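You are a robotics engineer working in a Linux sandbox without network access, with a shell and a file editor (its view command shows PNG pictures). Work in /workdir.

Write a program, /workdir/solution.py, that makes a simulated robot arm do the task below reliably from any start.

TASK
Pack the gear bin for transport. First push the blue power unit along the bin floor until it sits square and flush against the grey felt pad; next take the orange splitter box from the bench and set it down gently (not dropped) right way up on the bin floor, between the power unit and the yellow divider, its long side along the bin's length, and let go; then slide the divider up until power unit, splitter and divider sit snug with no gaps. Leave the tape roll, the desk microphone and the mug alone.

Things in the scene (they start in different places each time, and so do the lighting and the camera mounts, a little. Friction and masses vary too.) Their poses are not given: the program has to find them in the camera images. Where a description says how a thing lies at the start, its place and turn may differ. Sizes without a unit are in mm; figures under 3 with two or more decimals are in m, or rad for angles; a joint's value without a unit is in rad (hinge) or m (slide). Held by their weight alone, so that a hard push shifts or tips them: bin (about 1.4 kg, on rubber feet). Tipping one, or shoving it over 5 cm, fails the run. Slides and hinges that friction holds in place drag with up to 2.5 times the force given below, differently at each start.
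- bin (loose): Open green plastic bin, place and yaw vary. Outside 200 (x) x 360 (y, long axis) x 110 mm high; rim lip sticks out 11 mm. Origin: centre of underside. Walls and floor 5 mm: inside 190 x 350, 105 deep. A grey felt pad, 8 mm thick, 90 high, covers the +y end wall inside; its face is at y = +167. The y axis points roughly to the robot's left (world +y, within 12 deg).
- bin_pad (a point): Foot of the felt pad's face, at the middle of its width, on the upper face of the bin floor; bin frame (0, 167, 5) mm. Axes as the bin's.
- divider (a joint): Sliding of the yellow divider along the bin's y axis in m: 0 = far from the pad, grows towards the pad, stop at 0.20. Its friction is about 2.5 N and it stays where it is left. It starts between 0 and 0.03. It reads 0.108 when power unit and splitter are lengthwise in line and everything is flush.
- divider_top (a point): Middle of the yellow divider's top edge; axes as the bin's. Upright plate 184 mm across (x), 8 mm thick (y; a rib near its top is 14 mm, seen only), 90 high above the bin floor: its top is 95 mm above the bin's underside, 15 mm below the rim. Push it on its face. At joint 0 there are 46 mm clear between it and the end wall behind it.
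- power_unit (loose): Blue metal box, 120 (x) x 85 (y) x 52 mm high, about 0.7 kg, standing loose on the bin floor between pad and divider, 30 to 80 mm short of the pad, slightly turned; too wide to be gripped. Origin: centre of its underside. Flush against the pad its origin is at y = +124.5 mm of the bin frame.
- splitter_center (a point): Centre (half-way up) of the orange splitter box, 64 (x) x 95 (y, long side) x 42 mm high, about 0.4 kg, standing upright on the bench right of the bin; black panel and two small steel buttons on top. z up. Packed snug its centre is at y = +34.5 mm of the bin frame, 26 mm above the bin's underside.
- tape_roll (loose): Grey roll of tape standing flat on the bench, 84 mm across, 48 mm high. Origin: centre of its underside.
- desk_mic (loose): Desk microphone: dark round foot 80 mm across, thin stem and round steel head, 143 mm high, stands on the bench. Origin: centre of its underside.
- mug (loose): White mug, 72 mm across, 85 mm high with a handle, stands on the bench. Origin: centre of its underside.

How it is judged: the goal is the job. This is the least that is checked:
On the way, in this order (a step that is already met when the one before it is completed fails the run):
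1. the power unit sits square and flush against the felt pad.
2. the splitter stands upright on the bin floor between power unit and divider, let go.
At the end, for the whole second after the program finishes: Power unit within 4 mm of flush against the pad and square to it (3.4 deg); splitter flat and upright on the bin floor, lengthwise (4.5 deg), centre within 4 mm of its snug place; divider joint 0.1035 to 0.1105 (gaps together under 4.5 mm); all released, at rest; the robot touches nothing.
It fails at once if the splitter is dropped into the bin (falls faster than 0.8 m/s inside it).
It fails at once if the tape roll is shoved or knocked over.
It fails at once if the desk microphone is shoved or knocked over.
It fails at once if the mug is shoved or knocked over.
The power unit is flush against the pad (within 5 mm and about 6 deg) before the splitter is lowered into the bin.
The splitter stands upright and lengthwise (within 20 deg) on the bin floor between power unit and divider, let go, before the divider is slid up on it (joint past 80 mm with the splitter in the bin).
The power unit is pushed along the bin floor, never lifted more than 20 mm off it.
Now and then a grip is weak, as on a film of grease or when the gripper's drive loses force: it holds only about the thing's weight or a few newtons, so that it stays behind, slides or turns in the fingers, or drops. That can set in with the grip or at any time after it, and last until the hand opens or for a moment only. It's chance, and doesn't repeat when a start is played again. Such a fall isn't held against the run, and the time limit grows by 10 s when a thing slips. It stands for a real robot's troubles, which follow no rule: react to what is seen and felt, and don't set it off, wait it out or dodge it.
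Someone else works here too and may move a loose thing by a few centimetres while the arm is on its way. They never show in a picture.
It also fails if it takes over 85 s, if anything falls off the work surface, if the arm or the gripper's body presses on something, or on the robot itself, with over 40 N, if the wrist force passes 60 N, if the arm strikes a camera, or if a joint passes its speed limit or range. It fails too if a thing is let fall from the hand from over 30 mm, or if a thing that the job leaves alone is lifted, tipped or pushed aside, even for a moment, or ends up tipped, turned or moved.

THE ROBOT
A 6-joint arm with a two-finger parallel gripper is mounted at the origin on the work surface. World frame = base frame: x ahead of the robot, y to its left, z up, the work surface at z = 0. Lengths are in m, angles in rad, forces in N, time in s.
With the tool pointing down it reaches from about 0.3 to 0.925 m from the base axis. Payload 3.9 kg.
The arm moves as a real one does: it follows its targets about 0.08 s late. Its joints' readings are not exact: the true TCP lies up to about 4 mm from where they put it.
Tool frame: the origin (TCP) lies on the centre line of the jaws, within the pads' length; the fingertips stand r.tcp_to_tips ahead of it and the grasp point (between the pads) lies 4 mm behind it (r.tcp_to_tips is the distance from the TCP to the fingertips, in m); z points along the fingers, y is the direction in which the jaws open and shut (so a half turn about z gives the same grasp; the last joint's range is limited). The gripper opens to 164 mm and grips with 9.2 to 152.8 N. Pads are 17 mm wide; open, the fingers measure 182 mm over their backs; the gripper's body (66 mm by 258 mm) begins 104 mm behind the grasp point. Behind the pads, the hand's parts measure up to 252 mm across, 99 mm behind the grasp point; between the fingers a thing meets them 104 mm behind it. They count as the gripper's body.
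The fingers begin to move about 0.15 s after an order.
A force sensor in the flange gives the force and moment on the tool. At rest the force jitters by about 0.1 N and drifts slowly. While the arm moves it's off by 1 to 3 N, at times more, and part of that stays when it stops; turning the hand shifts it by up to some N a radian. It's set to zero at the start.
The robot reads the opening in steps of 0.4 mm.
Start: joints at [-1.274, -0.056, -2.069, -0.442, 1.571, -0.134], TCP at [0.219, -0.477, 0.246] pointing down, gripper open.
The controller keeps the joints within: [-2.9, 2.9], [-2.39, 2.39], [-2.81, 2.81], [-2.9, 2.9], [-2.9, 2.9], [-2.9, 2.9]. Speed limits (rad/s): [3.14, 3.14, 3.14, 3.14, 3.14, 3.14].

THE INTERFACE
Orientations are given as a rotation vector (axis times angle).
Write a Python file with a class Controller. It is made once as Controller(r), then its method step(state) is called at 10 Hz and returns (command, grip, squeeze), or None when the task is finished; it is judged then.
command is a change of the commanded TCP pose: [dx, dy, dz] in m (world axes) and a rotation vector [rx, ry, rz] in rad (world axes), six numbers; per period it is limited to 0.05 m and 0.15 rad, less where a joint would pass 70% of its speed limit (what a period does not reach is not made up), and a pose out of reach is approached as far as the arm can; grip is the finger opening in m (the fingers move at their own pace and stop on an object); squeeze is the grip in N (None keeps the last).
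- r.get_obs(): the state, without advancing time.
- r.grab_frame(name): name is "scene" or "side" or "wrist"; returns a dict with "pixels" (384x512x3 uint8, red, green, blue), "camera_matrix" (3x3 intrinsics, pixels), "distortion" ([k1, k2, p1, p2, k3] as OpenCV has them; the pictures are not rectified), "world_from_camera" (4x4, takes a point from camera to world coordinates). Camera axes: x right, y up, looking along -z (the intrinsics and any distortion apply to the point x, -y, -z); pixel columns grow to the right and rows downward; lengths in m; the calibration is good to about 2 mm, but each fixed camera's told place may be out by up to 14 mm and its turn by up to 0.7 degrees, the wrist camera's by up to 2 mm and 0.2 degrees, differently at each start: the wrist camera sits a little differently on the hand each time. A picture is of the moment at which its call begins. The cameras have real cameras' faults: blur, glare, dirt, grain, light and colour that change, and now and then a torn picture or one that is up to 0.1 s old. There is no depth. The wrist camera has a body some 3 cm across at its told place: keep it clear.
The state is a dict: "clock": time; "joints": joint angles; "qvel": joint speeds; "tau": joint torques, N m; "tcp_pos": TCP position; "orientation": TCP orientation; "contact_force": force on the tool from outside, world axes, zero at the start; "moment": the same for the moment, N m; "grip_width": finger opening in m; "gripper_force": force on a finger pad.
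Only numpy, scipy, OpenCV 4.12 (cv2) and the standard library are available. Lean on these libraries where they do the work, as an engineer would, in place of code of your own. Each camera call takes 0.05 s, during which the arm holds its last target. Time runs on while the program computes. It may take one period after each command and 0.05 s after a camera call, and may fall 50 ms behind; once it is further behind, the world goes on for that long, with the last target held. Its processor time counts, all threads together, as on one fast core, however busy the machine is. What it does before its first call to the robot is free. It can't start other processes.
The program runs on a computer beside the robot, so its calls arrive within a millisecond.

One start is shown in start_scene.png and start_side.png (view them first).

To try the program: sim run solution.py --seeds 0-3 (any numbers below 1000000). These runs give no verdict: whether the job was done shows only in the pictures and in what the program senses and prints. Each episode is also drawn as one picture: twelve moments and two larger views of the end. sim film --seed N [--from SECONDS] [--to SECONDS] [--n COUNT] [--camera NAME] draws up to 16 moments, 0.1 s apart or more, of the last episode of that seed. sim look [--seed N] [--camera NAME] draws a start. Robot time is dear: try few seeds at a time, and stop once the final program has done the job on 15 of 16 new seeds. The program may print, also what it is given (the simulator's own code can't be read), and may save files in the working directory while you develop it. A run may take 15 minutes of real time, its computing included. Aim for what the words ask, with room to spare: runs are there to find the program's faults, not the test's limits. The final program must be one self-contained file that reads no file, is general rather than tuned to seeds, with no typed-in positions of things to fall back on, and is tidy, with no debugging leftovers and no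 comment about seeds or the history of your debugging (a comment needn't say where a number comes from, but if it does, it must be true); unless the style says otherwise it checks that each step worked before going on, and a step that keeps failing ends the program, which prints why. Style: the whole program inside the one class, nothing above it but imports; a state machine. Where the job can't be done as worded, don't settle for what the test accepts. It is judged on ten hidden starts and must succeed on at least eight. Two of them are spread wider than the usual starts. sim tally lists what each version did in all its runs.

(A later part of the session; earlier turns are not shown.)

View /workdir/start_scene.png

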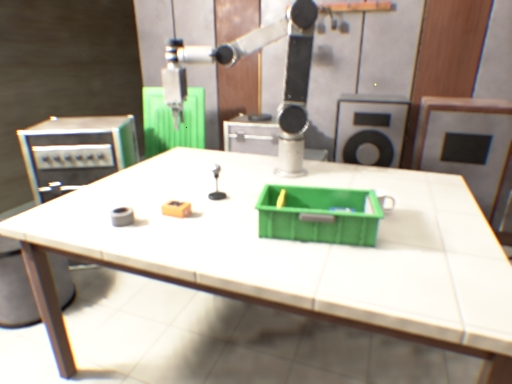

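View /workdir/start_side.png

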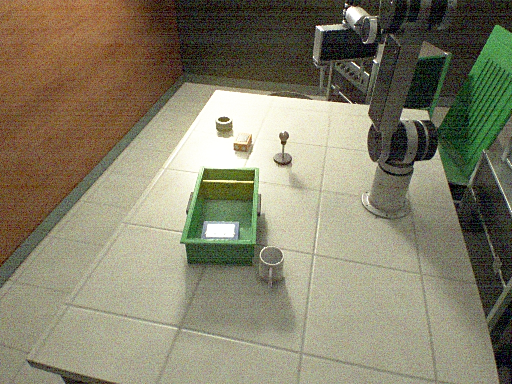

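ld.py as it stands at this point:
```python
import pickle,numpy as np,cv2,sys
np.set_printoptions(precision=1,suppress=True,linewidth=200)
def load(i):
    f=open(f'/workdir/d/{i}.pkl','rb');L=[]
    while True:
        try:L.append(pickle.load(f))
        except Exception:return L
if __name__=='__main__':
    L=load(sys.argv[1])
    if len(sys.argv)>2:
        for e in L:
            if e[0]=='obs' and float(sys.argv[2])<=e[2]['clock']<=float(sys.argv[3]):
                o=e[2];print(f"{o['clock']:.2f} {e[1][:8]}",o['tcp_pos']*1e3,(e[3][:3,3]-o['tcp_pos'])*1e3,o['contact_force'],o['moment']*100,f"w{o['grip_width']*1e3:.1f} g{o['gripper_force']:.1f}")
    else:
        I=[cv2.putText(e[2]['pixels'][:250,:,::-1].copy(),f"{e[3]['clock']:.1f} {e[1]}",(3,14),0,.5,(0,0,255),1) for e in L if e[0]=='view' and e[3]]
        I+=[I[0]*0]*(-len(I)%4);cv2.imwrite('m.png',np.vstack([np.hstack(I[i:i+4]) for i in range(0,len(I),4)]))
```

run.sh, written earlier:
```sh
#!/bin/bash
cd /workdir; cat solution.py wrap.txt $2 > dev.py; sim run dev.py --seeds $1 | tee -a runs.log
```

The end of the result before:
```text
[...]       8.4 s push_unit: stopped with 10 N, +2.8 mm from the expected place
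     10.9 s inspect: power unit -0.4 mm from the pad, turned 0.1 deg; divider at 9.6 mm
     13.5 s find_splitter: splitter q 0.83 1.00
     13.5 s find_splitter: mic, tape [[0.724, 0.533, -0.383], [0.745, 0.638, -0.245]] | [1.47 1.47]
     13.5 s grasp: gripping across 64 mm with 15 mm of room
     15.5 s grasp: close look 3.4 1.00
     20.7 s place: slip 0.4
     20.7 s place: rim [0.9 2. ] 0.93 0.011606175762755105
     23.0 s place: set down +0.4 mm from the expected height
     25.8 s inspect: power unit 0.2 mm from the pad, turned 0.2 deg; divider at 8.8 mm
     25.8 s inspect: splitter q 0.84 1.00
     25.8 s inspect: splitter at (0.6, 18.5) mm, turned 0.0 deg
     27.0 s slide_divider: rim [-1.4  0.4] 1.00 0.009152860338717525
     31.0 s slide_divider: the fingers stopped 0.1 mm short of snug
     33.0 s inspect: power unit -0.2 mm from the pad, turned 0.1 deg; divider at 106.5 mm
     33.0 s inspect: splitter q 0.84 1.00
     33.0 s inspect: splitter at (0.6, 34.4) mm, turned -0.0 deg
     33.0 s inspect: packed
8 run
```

```bash
cd /workdir; python3 ld.py r8837654989 27.5 29.8 | cut -c1-130
cat > inj.txt <<'E'

Logged = Controller
class Controller(Logged):
    """dev only: lets go of the splitter once, at a share of the way to the bin, then stops after a look"""
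    frac = None; t0 = None
    def push_unit(s):
        return (yield from super().push_unit())
    def step(s, st):
        if s.frac is None: s.frac = np.random.default_rng().uniform(0.15, 1.0); print('frac', s.frac)
        out = super().step(st)
        if s.state in ('carry', 'place') and s.t0 is None:
            a, b = s.splitter[:2, 3], s.placing_pose()[:2, 3]
            if np.linalg.norm(st['tcp_pos'][:2] - a) > s.frac * np.linalg.norm(b - a) - 0.05: s.t0 = st['clock']; print('DROP', s.t0, s.in_bin(s.tool_pose(st)))
        if out is not None and s.t0 is not None and st['clock'] < s.t0 + 0.25: out = (out[0], s.held_width + 0.002, out[2])
        if s.t0 is not None and st['clock'] > s.t0 + 3.2: return None
        return out
E
./run.sh 20-25 inj.txt | grep -e seed -e peaks -e DROP -e fell -e ID
```

```text
27.59 place [575.7 209.3 149.3] [-1.1  0.5 -6.2] [-0.2 -0.9 -3.8] [ 5.9  0.1 -0.5] w63.4 g70.0
27.69 place [575.5 209.5 139.9] [ -1.    0.4 -10.6] [-0.1 -0.4 -3.7] [ 3.3 -5.3 -0.5] w63.4 g70.0
27.79 place [575.7 209.5 124.1] [ -1.1   0.3 -15.5] [-0.8 -1.1 -3.3] [ 3.4 -7.6 -0.4] w63.4 g70.0
27.89 place [575.3 209.4 103.3] [ -0.7   0.4 -15.4] [-1.1 -0.9 -5.1] [ 2.2 -2.9  0.4] w63.4 g70.0
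27.99 place [574.6 209.2  84.3] [ -0.    0.6 -10.2] [-1.3 -2.1 -6. ] [ 1.6  2.3 -1.1] w63.4 g70.0
28.09 place [574.4 209.2  72.3] [ 0.2  0.6 -5.1] [-1.9 -1.2 -6.1] [1.9 2.2 1. ] w63.4 g70.0
28.19 place [574.7 209.3  66.4] [-0.2  0.5 -3.5] [-0.3 -1.  -4.7] [ 3.6 -1.2 -1.2] w63.8 g16.0
28.29 place [575.1 209.4  62.4] [-0.5  0.4 -3.9] [-0.4 -1.3 -4.5] [ 3.4 -4.2  0.4] w63.8 g16.0
28.39 place [574.9 209.4  58. ] [-0.4  0.4 -3.9] [-0.3 -0.5 -4.4] [ 1.9  0.5 -0.6] w63.8 g16.0
28.49 place [574.9 209.4  53.6] [-0.3  0.4 -3.8] [-0.6 -1.2 -4.2] [ 2.2 -1.6 -0.7] w63.8 g16.0
28.59 place [574.8 209.4  49.1] [-0.2  0.4 -3.7] [-0.5 -0.8 -5.3] [ 1.2 -1.4 -0.3] w63.8 g16.0
28.69 place [574.8 209.4  44.7] [-0.2  0.4 -3.7] [-0.7 -1.3 -4.8] [ 2.4 -1.6 -0.3] w63.8 g16.0
28.79 place [574.8 209.4  40.3] [-0.2  0.4 -3.6] [-0.3 -0.6 -4.3] [ 2.2 -2.3 -0.2] w63.8 g16.0
28.89 place [574.7 209.4  35.9] [-0.2  0.4 -3.6] [-0.9 -1.5 -4.9] [ 1.6 -2.3 -0.2] w63.8 g16.0
28.99 place [574.5 209.4  32.4] [ 0.1  0.4 -1.3] [-0.5 -1.  -6. ] [ 0.4  2.1 -0.2] w63.8 g16.0
29.09 place [575.2 209.5  32. ] [-0.6  0.3 -1.9] [-3.7 -1.7  5.3] [-18.9  73.4  -1.8] w63.8 g16.0
29.19 place [575.5 209.6  32. ] [-0.9  0.2 -0. ] [ 1.5 -0.6 -1.3] [ 13.6 -52.3  -0.7] w63.8 g16.0
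29.29 place [574.8 209.4  32. ] [-0.2  0.4 -0.1] [ 0.1 -0.9 -2.4] [  8.8 -30.6  -0.7] w63.8 g16.0
29.39 place [574.6 209.4  32.1] [-0.   0.4 -0.2] [-0.4 -0.8 -0.4] [ 0.6  0.5 -0.9] w67.0 g0.0
29.49 place [574.6 209.4  32.3] [-0.   0.4 -0.3] [-0.4 -0.9 -0.2] [ 1.4 -1.6 -0.6] w76.2 g0.0
29.59 place [574.6 209.4  32.4] [-0.   0.4 -0.4] [-0.5 -1.2 -0.3] [ 1.8 -1.2 -1. ] w77.8 g0.0
29.69 place [574.6 209.4  32.4] [-0.   0.4 -0.5] [-0.4 -1.1 -0.3] [ 2.4 -1.2 -0.8] w77.8 g0.0
29.79 inspect [573.3 209.1  36.5] [ 1.3  0.7 10.3] [-1.1 -1.  -3.8] [-0.8  8.7 -0.6] w77.8 g0.0
seed 20: ran (25.92 s, 0.17 s of it while the program computed)
  peaks (forces smoothed over 0.04 s; joint_speed as a share of its limit): {'wrist_N': 13.42, 'joint_speed': 0.44}; upsets: ['splitter was moved 26 mm at 6.5 s']
    ID r9024890172
    DROP 21.3333 (np.float64(0.04122243696479089), np.float64(-0.08879536373979816), np.float64(1.558745639649643))
     22.0 s dropped: the splitter fell out of the hand
seed 21: ran (24.24 s, 0.09 s of it while the program computed)
  peaks (forces smoothed over 0.04 s; joint_speed as a share of its limit): {'wrist_N': 11.5, 'joint_speed': 0.47}
    ID r9025015543
    DROP 19.6917 (np.float64(0.04254322868319593), np.float64(-0.31055818447733174), np.float64(-1.5408526595141492))
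     20.3 s dropped: the splitter fell out of the hand
seed 22: ran (24.62 s, 0.23 s of it while the program computed)
  peaks (forces smoothed over 0.04 s; joint_speed as a share of its limit): {'wrist_N': 9.92, 'joint_speed': 0.45}
    ID r9024840943
    DROP 20.0583 (np.float64(0.009242799817477887), np.float64(-0.07517171274651951), np.float64(1.4454893736546062))
     20.7 s dropped: the splitter fell out of the hand
seed 23: ran (27.76 s, 0.21 s of it while the program computed)
  peaks (forces smoothed over 0.04 s; joint_speed as a share of its limit): {'wrist_N': 17.37, 'joint_speed': 0.41}; upsets: ['splitter was moved 27 mm at 14.5 s']
    ID r9024968510
    DROP 23.1583 (np.float64(0.0778770127274076), np.float64(-0.2589979847354243), np.float64(0.1010302396362519))
     23.8 s dropped: the splitter fell out of the hand
seed 24: ran (38.79 s, 0.49 s of it while the program computed)
  peaks (forces smoothed over 0.04 s; joint_speed as a share of its limit): {'wrist_N': 22.39, 'joint_speed': 0.44}; upsets: ['splitter was moved 35 mm at 14.8 s']
    ID r9060199413
    DROP 34.2417 (np.float64(-0.11804256783277817), np.float64(-0.30687038806344624), np.float64(1.3768119973737196))
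     34.8 s dropped: the splitter fell out of the hand
seed 25: ran (24.42 s, 0.07 s of it while the program computed)
  peaks (forces smoothed over 0.04 s; joint_speed as a share of its limit): {'wrist_N': 11.6, 'joint_speed': 0.48}
    ID r9063046458
    DROP 19.875 (np.float64(-0.06396090692790268), np.float64(-0.36745678420333894), np.float64(-1.434892830680527))
     20.5 s dropped: the splitter fell out of the hand
seed 20 drawn, picture: /workdir/pics/film_35_20.png
seed 21 drawn, picture: /workdir/pics/film_35_21.png
seed 22 drawn, picture: /workdir/pics/film_35_22.png
seed 23 drawn, picture: /workdir/pics/film_35_23.png
seed 24 drawn, picture: /workdir/pics/film_35_24.png
seed 25 drawn, picture: /workdir/pics/film_35_25.png
```

```bash
cd /workdir; grep -A45 'ID r9060199413' runs.log | grep -v 'in hand' | head -42; python3 - <<'E'
import cv2,numpy as np
I=[cv2.imread(f'pics/film_35_{i}.png')[675:] for i in range(20,26)]
cv2.imwrite('m.png',cv2.resize(np.vstack([np.hstack(I[i:i+2]) for i in(0,2,4)]),None,fx=.85,fy=.85))
E
```

View /workdir/m.png

```text
    ID r9060199413
    frac 0.35351331687792076
      2.2 s inspect: q 0.93
      2.2 s inspect: power unit 53.2 mm from the pad, turned -6.4 deg; divider at 18.3 mm
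      7.8 s push_unit: stopped with 12 N, +0.6 mm from the expected place
     10.9 s inspect: q 0.94
     10.9 s inspect: power unit 1.9 mm from the pad, turned 0.1 deg; divider at 17.9 mm
     13.5 s find_splitter: splitter q 0.94 0.93
     13.5 s find_splitter: mic, tape [[0.66, 0.505, -0.199], [0.581, 0.613, -0.301]] | [1.24 1.24]
     13.5 s grasp: gripping across 64 mm with 68 mm of room
     16.1 s grasp: close look 0.0 0.00
     16.1 s grasp: the splitter is not where it was
     18.6 s find_splitter: splitter q 0.94 0.93
     18.6 s find_splitter: mic, tape [[0.662, 0.506, -0.199], [0.598, 0.614, -0.301]] | [1.26 1.26]
     18.6 s grasp: gripping across 64 mm with 85 mm of room
     21.3 s grasp: close look 2.4 1.00
     24.0 s carry: the splitter slipped 21 mm on lifting
     24.3 s carry: set down +20.6 mm from the expected height
     27.2 s find_splitter: splitter q 0.96 0.95
     27.2 s find_splitter: mic, tape [[0.631, 0.508, -0.199], [0.591, 0.613, -0.301]] | [1.22 1.22]
     27.2 s grasp: gripping across 64 mm with 84 mm of room
     29.9 s grasp: close look 2.5 1.00
    DROP 34.2417 (np.float64(-0.11804256783277817), np.float64(-0.30687038806344624), np.float64(1.3768119973737196))
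     34.8 s dropped: the splitter fell out of the hand
     36.6 s inspect: q 0.93
     36.6 s inspect: power unit 2.4 mm from the pad, turned 0.2 deg; divider at 17.3 mm
seed 25: ran (24.42 s, 0.07 s of it while the program computed)
  peaks (forces smoothed over 0.04 s; joint_speed as a share of its limit): {'wrist_N': 11.6, 'joint_speed': 0.48}
  printed:
    ID r9063046458
    frac 0.2707477147425309
      2.7 s inspect: q 0.94
      2.7 s inspect: power unit 71.0 mm from the pad, turned 4.1 deg; divider at 16.2 mm
      8.2 s push_unit: stopped with 10 N, +0.2 mm from the expected place
     10.7 s inspect: q 0.91
     10.7 s inspect: power unit 0.4 mm from the pad, turned 0.3 deg; divider at 16.6 mm
     13.3 s find_splitter: splitter q 0.91 1.00
     13.3 s find_splitter: mic, tape [[0.706, 0.416, -0.212], [0.752, 0.503, -0.527]] | [1.46 1.46]
     13.3 s grasp: gripping across 64 mm with 72 mm of room
     15.6 s grasp: close look 1.9 1.00
```

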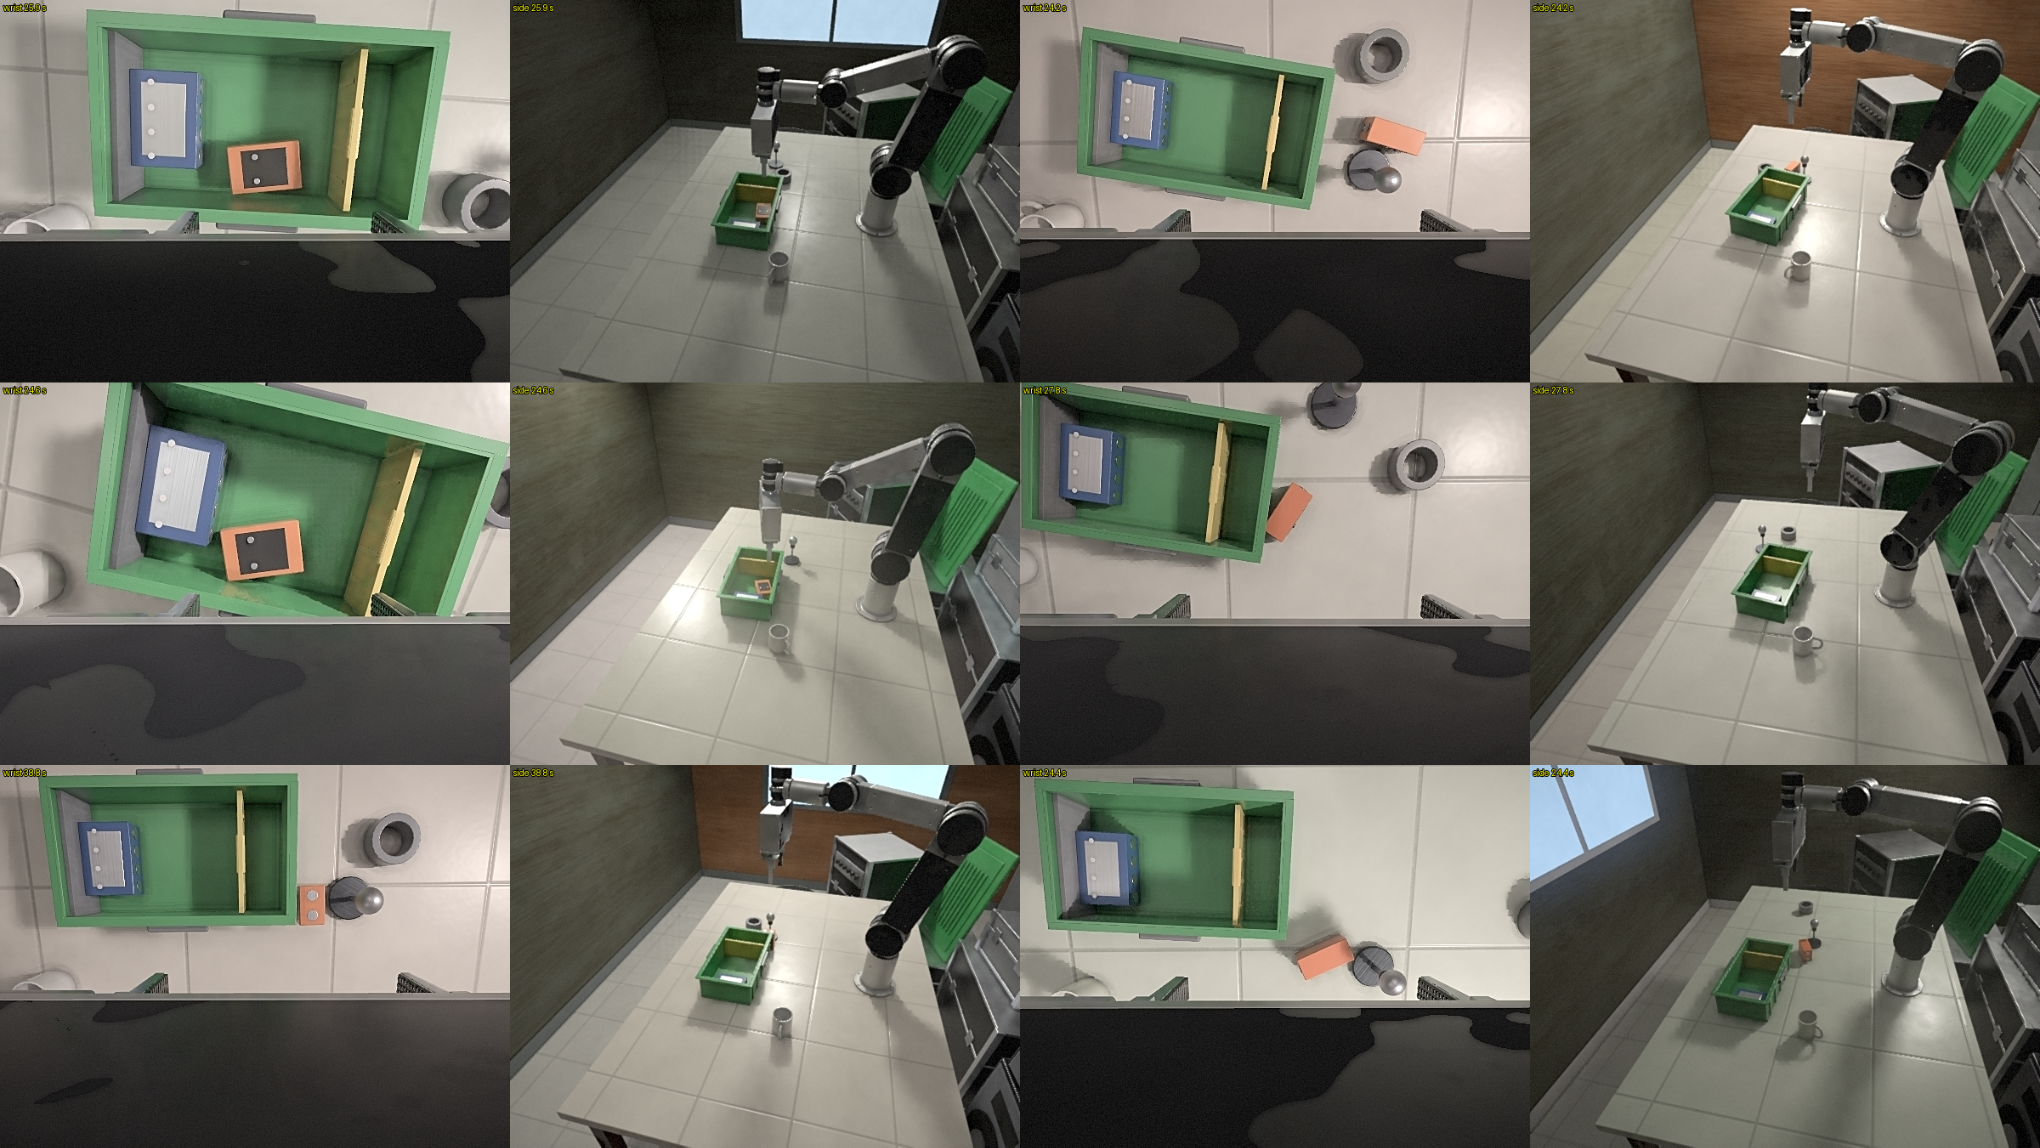

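```bash
cd /workdir; python3 ld.py r9060199413 22.8 24.8 | cut -c1-130; sed -n 1,330p solution.py
```

```text
22.82 grasp [ 421.6 -354.    22.4] [ 0.3  0.  -0.4] [-0.2  1.8 -1.8] [2.6 3.  1.5] w92.2 g0.0
22.92 grasp [ 421.8 -354.2   22.2] [ 0.1  0.2 -0.2] [ 0.4  1.4 -0.2] [-0.2 -0.8  0.8] w88.6 g0.0
23.02 grasp [ 421.8 -354.2   22.3] [ 0.1  0.3 -0.3] [-0.   1.8 -0.2] [ 0.9 -0.1  1.4] w75.8 g0.0
23.12 grasp [ 421.7 -354.3   22.2] [ 0.1  0.3 -0.2] [ 1.1  1.6 -1.8] [ -0.4 -11.8   1.3] w63.4 g70.0
23.22 grasp [ 421.7 -354.3   22.2] [ 0.1  0.3 -0.2] [ 0.6  1.6 -1.5] [ 1.3 -6.4  0.6] w63.4 g70.0
23.47 carry [ 421.8 -354.3   23.1] [0.1 0.3 1.2] [ 0.8  1.1 -1.5] [ -6.4 -23.5   1.3] w63.8 g10.1
23.57 carry [ 421.4 -353.9   25.7] [ 0.5 -0.1  3. ] [ 0.   1.9 -1.6] [ -1.4 -18.4   2.2] w63.8 g10.1
23.67 carry [ 421.5 -354.    30.9] [ 0.4 -0.   4.4] [ 0.3  1.3 -1.5] [4.3 9.1 0.3] w63.8 g10.1
23.77 carry [ 421.8 -354.3   37.2] [0.1 0.4 2.6] [-0.2  1.8 -0.8] [3.3 8.6 1.4] w63.8 g10.1
23.87 carry [ 421.9 -354.5   41.1] [-0.1  0.5  0.9] [ 0.   1.7 -0.6] [ 4.2 11.7  0.7] w63.8 g10.1
23.97 carry [ 422.  -354.5   42.7] [-0.1  0.5 -0.7] [ 0.1  1.6 -1. ] [0.9 5.1 1. ] w63.8 g10.1
24.22 carry [ 422.6 -355.2   42.6] [-0.7  1.2 -4.4] [-3.5  5.9 21.6] [144.6 152.5  -0.1] w63.8 g16.0
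24.32 carry [ 423.2 -355.9   42.6] [-1.3  1.9 -0. ] [ 2.3 -0.3  0.4] [-32.8 -26.    1.7] w63.8 g16.0
24.42 carry [ 421.9 -354.4   42.8] [ 0.   0.4 -0.2] [-0.1  1.7 -3.1] [4.5 4.  1.4] w63.8 g16.0
24.52 carry [ 421.9 -354.4   43. ] [ 0.   0.4 -0.4] [ 0.   1.7 -0.3] [2.6 1.2 1. ] w67.0 g0.0
24.62 carry [ 421.9 -354.4   43.1] [-0.   0.4 -0.5] [ 0.3  1.6 -0.4] [ 0.8 -0.1  0.7] w76.2 g0.0
24.72 carry [ 421.9 -354.4   43.1] [-0.1  0.4 -0.5] [ 0.5  1.7 -0.5] [ 0.6 -0.   0.1] w77.8 g0.0
import itertools

import cv2
import numpy as np
from scipy.optimize import least_squares
from scipy.spatial.transform import Rotation


class Controller:
    """Packs the gear bin.

    A state machine: each state is a generator that yields one command per period and returns the name of
    the next state. Every action leads back to `inspect`, which looks into the bin, so checking that action,
    and picks the first part of the job that is still open. Poses are 4x4 matrices of a box's centre, in m.
    """

    # The things.
    RIM = np.array([0.222, 0.382, 0.0])
    RIM_Z = 0.110
    FLOOR_Z = 0.005
    INSIDE = np.array([0.190, 0.350, 0.105])
    PAD_Y = 0.167
    UNIT = np.array([0.120, 0.085, 0.052])
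    PLATE = np.array([0.091, 0.057, 0.0])
    SPLITTER = np.array([0.064, 0.095, 0.042])
    PANEL = np.array([0.047, 0.058, 0.0])
    DIVIDER = np.array([0.184, 0.008, 0.090])
    DIVIDER_ZERO_Y = -0.125
    DIVIDER_SNUG = 0.108
    MIC_HEIGHT, MIC_FOOT, MIC_HEAD = 0.143, 0.040, 0.022
    TAPE_HEIGHT, TAPE_RADIUS, TAPE_HOLE = 0.048, 0.042, 0.026
    CORNERS = np.array(list(itertools.product((-0.5, 0.5), repeat=3)))

    # The robot.
    REACH = 0.925
    FULL_OPENING = 0.164
    PAD_WIDTH, FINGER_THICKNESS = 0.017, 0.0103  # the thickness a little above the tips
    BODY_HALF = np.array([0.033, 0.129])
    BODY_ABOVE_TCP = 0.103
    CAMERA_OFFSET = np.array([0.069, -0.021])
    SQUEEZE, LIGHT_SQUEEZE, SPREAD_FORCE = 70.0, 16.0, 25.0

    # Heights of the TCP, and how often a state may be entered.
    SAFE_Z, INSPECT_Z, SURVEY_Z = 0.165, 0.325, 0.42
    TRIES = {"find_bin": 3, "push_unit": 4, "find_splitter": 8, "grasp": 7, "slide_divider": 4}

    def __init__(self, r):
        self.r = r
        self.obs = r.get_obs()
        self.target = self.tool_pose(self.obs)
        self.opening, self.squeeze = self.FULL_OPENING, self.SQUEEZE
        self.bin = self.unit = self.divider = self.splitter = self.mic = self.tape = None
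        self.last_seen, self.bench_views = None, []
        self.slack = np.inf
        self.visits = {}
        self.state = "find_bin"
        self.running = self.find_bin()

    def step(self, state):
        self.obs = state
        while self.state is not None:
            try:
                return next(self.running)
            except StopIteration as result:
                self.enter(result.value)
        return None

    def enter(self, name):
        self.visits[name] = self.visits.get(name, 0) + 1
        if self.visits[name] > self.TRIES.get(name, 20):
            name = self.give_up(f"'{name}' keeps failing")
        self.state = name
        if name is not None:
            self.running = getattr(self, name)()

    def say(self, text):
        print(f"{self.obs['clock']:5.1f} s {self.state}: {text}")

    def give_up(self, why):
        self.say(f"giving up: {why}")
        return None

    # ------------------------------------------------------------------ states

    def find_bin(self):
        """Rough place of the bin: the patch ahead of the robot that the fixed cameras see as greenest."""
        yield from self.wait(1)
        xs, ys = np.arange(0.15, 1.0, 0.01), np.arange(-1.0, 1.0, 0.01)
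        views = [self.capture(name) for name in ("scene", "side")]
        green = np.mean([self.top_view(v, self.colour(v, "green"), xs, ys, 0.07)[0] for v in views], axis=0)
        green = cv2.GaussianBlur(green, (0, 0), sigmaX=10, sigmaY=7) * (np.hypot(*np.meshgrid(ys, xs)) < self.REACH)
        if green.max() < 0.15:
            self.say("no green bin in sight")
            return "find_bin"
        row, column = np.unravel_index(green.argmax(), green.shape)
        self.bin = self.pose([xs[row], ys[column], 0])
        return "inspect"

    def inspect(self):
        """Measures everything in the bin from above and chooses what to do next."""
        for attempt in range(4):
            yield from self.travel(self.viewpoint(self.bin[:2, 3], self.INSPECT_Z + 0.04 * attempt,
                                                  self.yaw_of(self.bin)))
            view = yield from self.look()
            if self.measure_bin(view) and self.measure_contents(view):
                break
        else:
            return self.give_up("cannot make out the bin, the power unit and the divider")
        _, y, turn = self.in_bin(self.unit)
        gap = self.PAD_Y - self.UNIT[1] / 2 - y
        self.say(f"power unit {gap * 1e3:.1f} mm from the pad, turned {np.degrees(turn):.1f} deg; "
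                 f"divider at {self.divider * 1e3:.1f} mm")
        self.splitter = self.measure_splitter(view, self.bin_corners())
        if self.splitter is None:
            flush = gap < 0.0028 and abs(turn) < np.radians(2.2)
            return "find_splitter" if flush else "push_unit"
        x, y, turn = self.in_bin(self.splitter)
        self.say(f"splitter at ({x * 1e3:.1f}, {y * 1e3:.1f}) mm, turned {np.degrees(turn):.1f} deg")
        between = self.DIVIDER_ZERO_Y + self.divider < y < self.in_bin(self.unit)[1] - 0.085
        if not (between and abs(x) < 0.004 and abs(turn) < np.radians(6)) and self.divider < 0.08:
            return "grasp"
        if self.slack > 0.0015 or self.divider < self.DIVIDER_SNUG - 0.005:
            return "slide_divider"
        self.say("packed")
        return None

    def push_unit(self):
        """Pushes the power unit home with both fingers, spread so that they square it."""
        self.opening = 0.072
        x, y, turn = self.in_bin(self.unit)
        start = y - self.UNIT[1] / 2 - 0.06 * abs(np.sin(turn)) - 0.026
        hover = self.over_bin(x, start, self.SAFE_Z, np.pi / 2)
        yield from self.travel(hover)
        view = yield from self.look()
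        seen, quality = self.fit_plate(view, self.unit)
        if quality < 0.6 or np.linalg.norm(seen[:2, 3] - self.unit[:2, 3]) > 0.009:
            self.say("the power unit is not where it was")
            return "inspect"
        if (yield from self.descend(0.028, past=self.FLOOR_Z + self.UNIT[2])):
            self.say("the fingers met something on the way down")
            return "inspect"
        yield from self.push(self.PAD_Y - self.UNIT[1] - self.PAD_WIDTH / 2)
        return "inspect"

    def find_splitter(self):
        """Finds the splitter on the bench, and the microphone and the tape roll around it."""
        self.opening = self.FULL_OPENING
        spots = [self.apply(self.bin, [x, y, 0])[:2] for x, y in ((0, -0.4), (0.2, -0.4), (-0.15, -0.4), (0.2, 0))]
        if self.last_seen is not None:
            spots.insert(0, self.last_seen)
        for _ in range(7):
            if not spots:
                break
            spot = spots.pop(0)
            yield from self.travel(self.viewpoint(spot, self.SURVEY_Z, 0.0))
            view = yield from self.look()
            self.bench_views.append(view)
            hull = self.blob(view, "orange")
            if hull is None:
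                continue
            self.last_seen = self.rectangle(view, hull, 0.03)[0][:2, 3]
            if np.linalg.norm(self.last_seen - spot) > 0.04:
                spots.insert(0, self.last_seen)
                continue
            self.splitter = self.measure_splitter(view)
            if self.splitter is not None:
                self.measure_neighbours(self.bench_views[-4:])
                return "grasp"
        self.say("the splitter is not in sight")
        self.last_seen = None
        return "inspect"

    def grasp(self):
        """Takes the splitter from above, after a last look from close by."""
        plan = self.plan_grasp()
        if plan is None:
            return self.give_up("no room for the hand at the splitter")
        offset, self.held_width, self.opening = plan
        goal = self.splitter @ offset
        yield from self.travel(self.at_height(goal, self.SAFE_Z))
        if (yield from self.descend(goal[2, 3] + 0.075)):
            self.say("the hand met something on the way down")
            return "find_splitter"
        view = yield from self.look()
        seen, quality = self.fit_panel(view, self.splitter)
        shift = np.linalg.norm(seen[:2, 3] - self.splitter[:2, 3])
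        self.say(f"close look {shift * 1e3:.1f} {quality:.2f}")
        if quality < 0.5 or shift > 0.009:
            self.say("the splitter is not where it was")
            return "find_splitter"
        self.splitter = seen
        goal = seen @ offset
        yield from self.move(self.at_height(goal, self.target[2, 3] - 0.005))
        if (yield from self.descend(goal[2, 3], past=seen[2, 3] + self.SPLITTER[2] / 2)):
            self.say("the fingers met something on the way down")
            return "find_splitter"
        self.release_opening = min(self.opening, self.held_width + 0.014)
        yield from self.set_fingers(0.0, self.SQUEEZE)
        if abs(self.obs["grip_width"] - self.held_width) > 0.005:
            self.say(f"the fingers closed to {self.obs['grip_width'] * 1e3:.0f} mm")
            yield from self.set_fingers(plan[2])
            return "find_splitter"
        self.in_hand = np.linalg.inv(self.tool_pose(self.obs)) @ self.splitter
        self.in_hand[1, 3] = 0.0
        view = yield from self.look(0)
        self.in_hand = self.measure_in_hand(view, (0, 1, 5))[0]
        self.as_gripped = self.measure_in_hand(view, (0, 1, 2, 5))
        return "carry"

    def carry(self):
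        """Lifts the splitter, checking that it comes along, and brings it over its place."""
        start = self.target.copy()
        yield from self.move(self.at_height(start, start[2, 3] + 0.02), speed=0.1)
        view = yield from self.look(1)
        slip = self.slip(view)
        if slip > 0.004 or not self.holding():
            self.say(f"the splitter slipped {slip * 1e3:.0f} mm on lifting")
            yield from self.set_down(start[2, 3])
            return "find_splitter"
        goal = self.placing_pose()
        height = self.carrying_height(goal)
        for waypoint in (self.at_height(start, height), self.at_height(goal, height)):
            if (yield from self.move(waypoint, speed=0.3, stop=lambda: not self.holding())):
                return "dropped"
        return "place"

    def place(self):
        """Aims again with the splitter over the bin, lowers it until the floor bears it and lets go."""
        view = yield from self.look()
        if not self.holding():
            return "dropped"
        slip = self.slip(view)
        self.say(f"slip {slip * 1e3:.1f}")
        self.follow_bin(view)
        goal = self.placing_pose()
        yield from self.move(self.at_height(goal, self.target[2, 3] - 0.005))
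        yield from self.set_down(goal[2, 3])
        self.last_seen = None
        return "inspect"

    def dropped(self):
        self.say("the splitter fell out of the hand")
        self.last_seen = self.target[:2, 3].copy()
        self.opening = self.FULL_OPENING if self.target[2, 3] > self.SAFE_Z else self.release_opening
        yield from self.wait(1)
        return "inspect"

    def slide_divider(self):
        """Spreads the fingers behind the divider: one pushes it up, the other keeps the bin from coming along."""
        self.opening, self.squeeze = 0.0, self.SPREAD_FORCE
        wall, backs = -self.INSIDE[1] / 2, 2 * self.FINGER_THICKNESS
        face, snug = (self.DIVIDER_ZERO_Y + slide - self.DIVIDER[1] / 2 for slide in (self.divider, self.DIVIDER_SNUG))

        def between(rear, front, z=0.08):
            self.opening = max(front - rear - backs, 0.0)
            return self.over_bin(0.0, (rear + front) / 2, z, 0.0)

        yield from self.travel(between(wall + 0.016, face - 0.016, self.SAFE_Z))
        view = yield from self.look()
        if self.follow_bin(view) > 0.009:
            self.say("the bin is not where it was")
            return "inspect"
        yield from self.move(between(wall + 0.016, face - 0.016, self.SAFE_Z - 0.01))
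        if (yield from self.descend(0.08, past=self.FLOOR_Z + self.DIVIDER[2])):
            self.say("the fingers met something on the way down")
            return "inspect"
        yield from self.move(between(wall + 0.007, face - 0.005), 0.05, ramp=1)
        rest = self.obs["contact_force"]
        for front in np.r_[face:snug - 0.008:0.006, snug - 0.008:snug + 0.0021:0.002]:
            yield self.command(between(wall + np.clip(snug - front, -0.001, 0.006), front))
            if np.linalg.norm(self.obs["contact_force"] - rest) > 35:
                break
        yield from self.set_fingers(self.opening)
        self.slack = snug - wall - backs - self.obs["grip_width"]
        self.say(f"the fingers stopped {self.slack * 1e3:.1f} mm short of snug")
        yield from self.set_fingers(max(self.obs["grip_width"] - 0.024, 0.0))
        return "inspect"

    # ------------------------------------------------------------------ motion

    def command(self, pose):
        turn = Rotation.from_matrix(pose[:3, :3] @ self.target[:3, :3].T).as_rotvec()
        change = np.r_[pose[:3, 3] - self.target[:3, 3], turn]
        self.target = pose.copy()
        return change, self.opening, self.squeeze

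    def wait(self, periods):
        for _ in range(periods):
            yield self.command(self.target)

    def move(self, goal, speed=0.45, ramp=4, stop=None):
        """Straight move that speeds up and slows down over `ramp` periods. True if `stop` ended it."""
        start = self.target.copy()
        shift = goal[:3, 3] - start[:3, 3]
        turn = Rotation.from_matrix(goal[:3, :3] @ start[:3, :3].T).as_rotvec()
        periods = max(np.linalg.norm(shift) / (0.1 * speed), np.linalg.norm(turn) / 0.14)
        for n in itertools.count(1):
            rates = np.minimum(np.minimum(np.arange(1, n + 1), np.arange(n, 0, -1)) / ramp, 1.0)
            if rates.sum() >= periods:
                break
        for share in np.cumsum(rates) / rates.sum():
            pose = self.pose(start[:3, 3] + share * shift)
            pose[:3, :3] = Rotation.from_rotvec(share * turn).as_matrix() @ start[:3, :3]
            yield self.command(pose)
            if stop is not None and stop():
                return True
        return False

    def travel(self, goal):
        """Goes to a pose above everything, first straight up if the hand is low."""
        if self.target[2, 3] < self.SAFE_Z - 0.001:
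            yield from self.move(self.at_height(self.target, self.SAFE_Z), ramp=3)
        yield from self.move(goal)

    def lower(self, stages, limit):
        """Goes down through (height, speed) stages. True if the hand met something; it then stops pressing."""
        rest = self.obs["contact_force"][2]
        for z, speed in stages:
            if z < self.target[2, 3] - 1e-4 and (yield from self.move(
                    self.at_height(self.target, z), speed, ramp=3 if speed > 0.1 else 1,
                    stop=lambda: self.obs["contact_force"][2] - rest > limit + 20 * speed)):
                yield self.command(self.at_height(self.target, self.obs["tcp_pos"][2]))
                return True
        return False

    def descend(self, z, past=None):
        """Lowers the empty hand to z, slowly while the fingertips pass the top of what they could land on."""
        if past is None:
            return (yield from self.lower([(z, 0.25)], 7.0))
        level = past + self.r.tcp_to_tips
```

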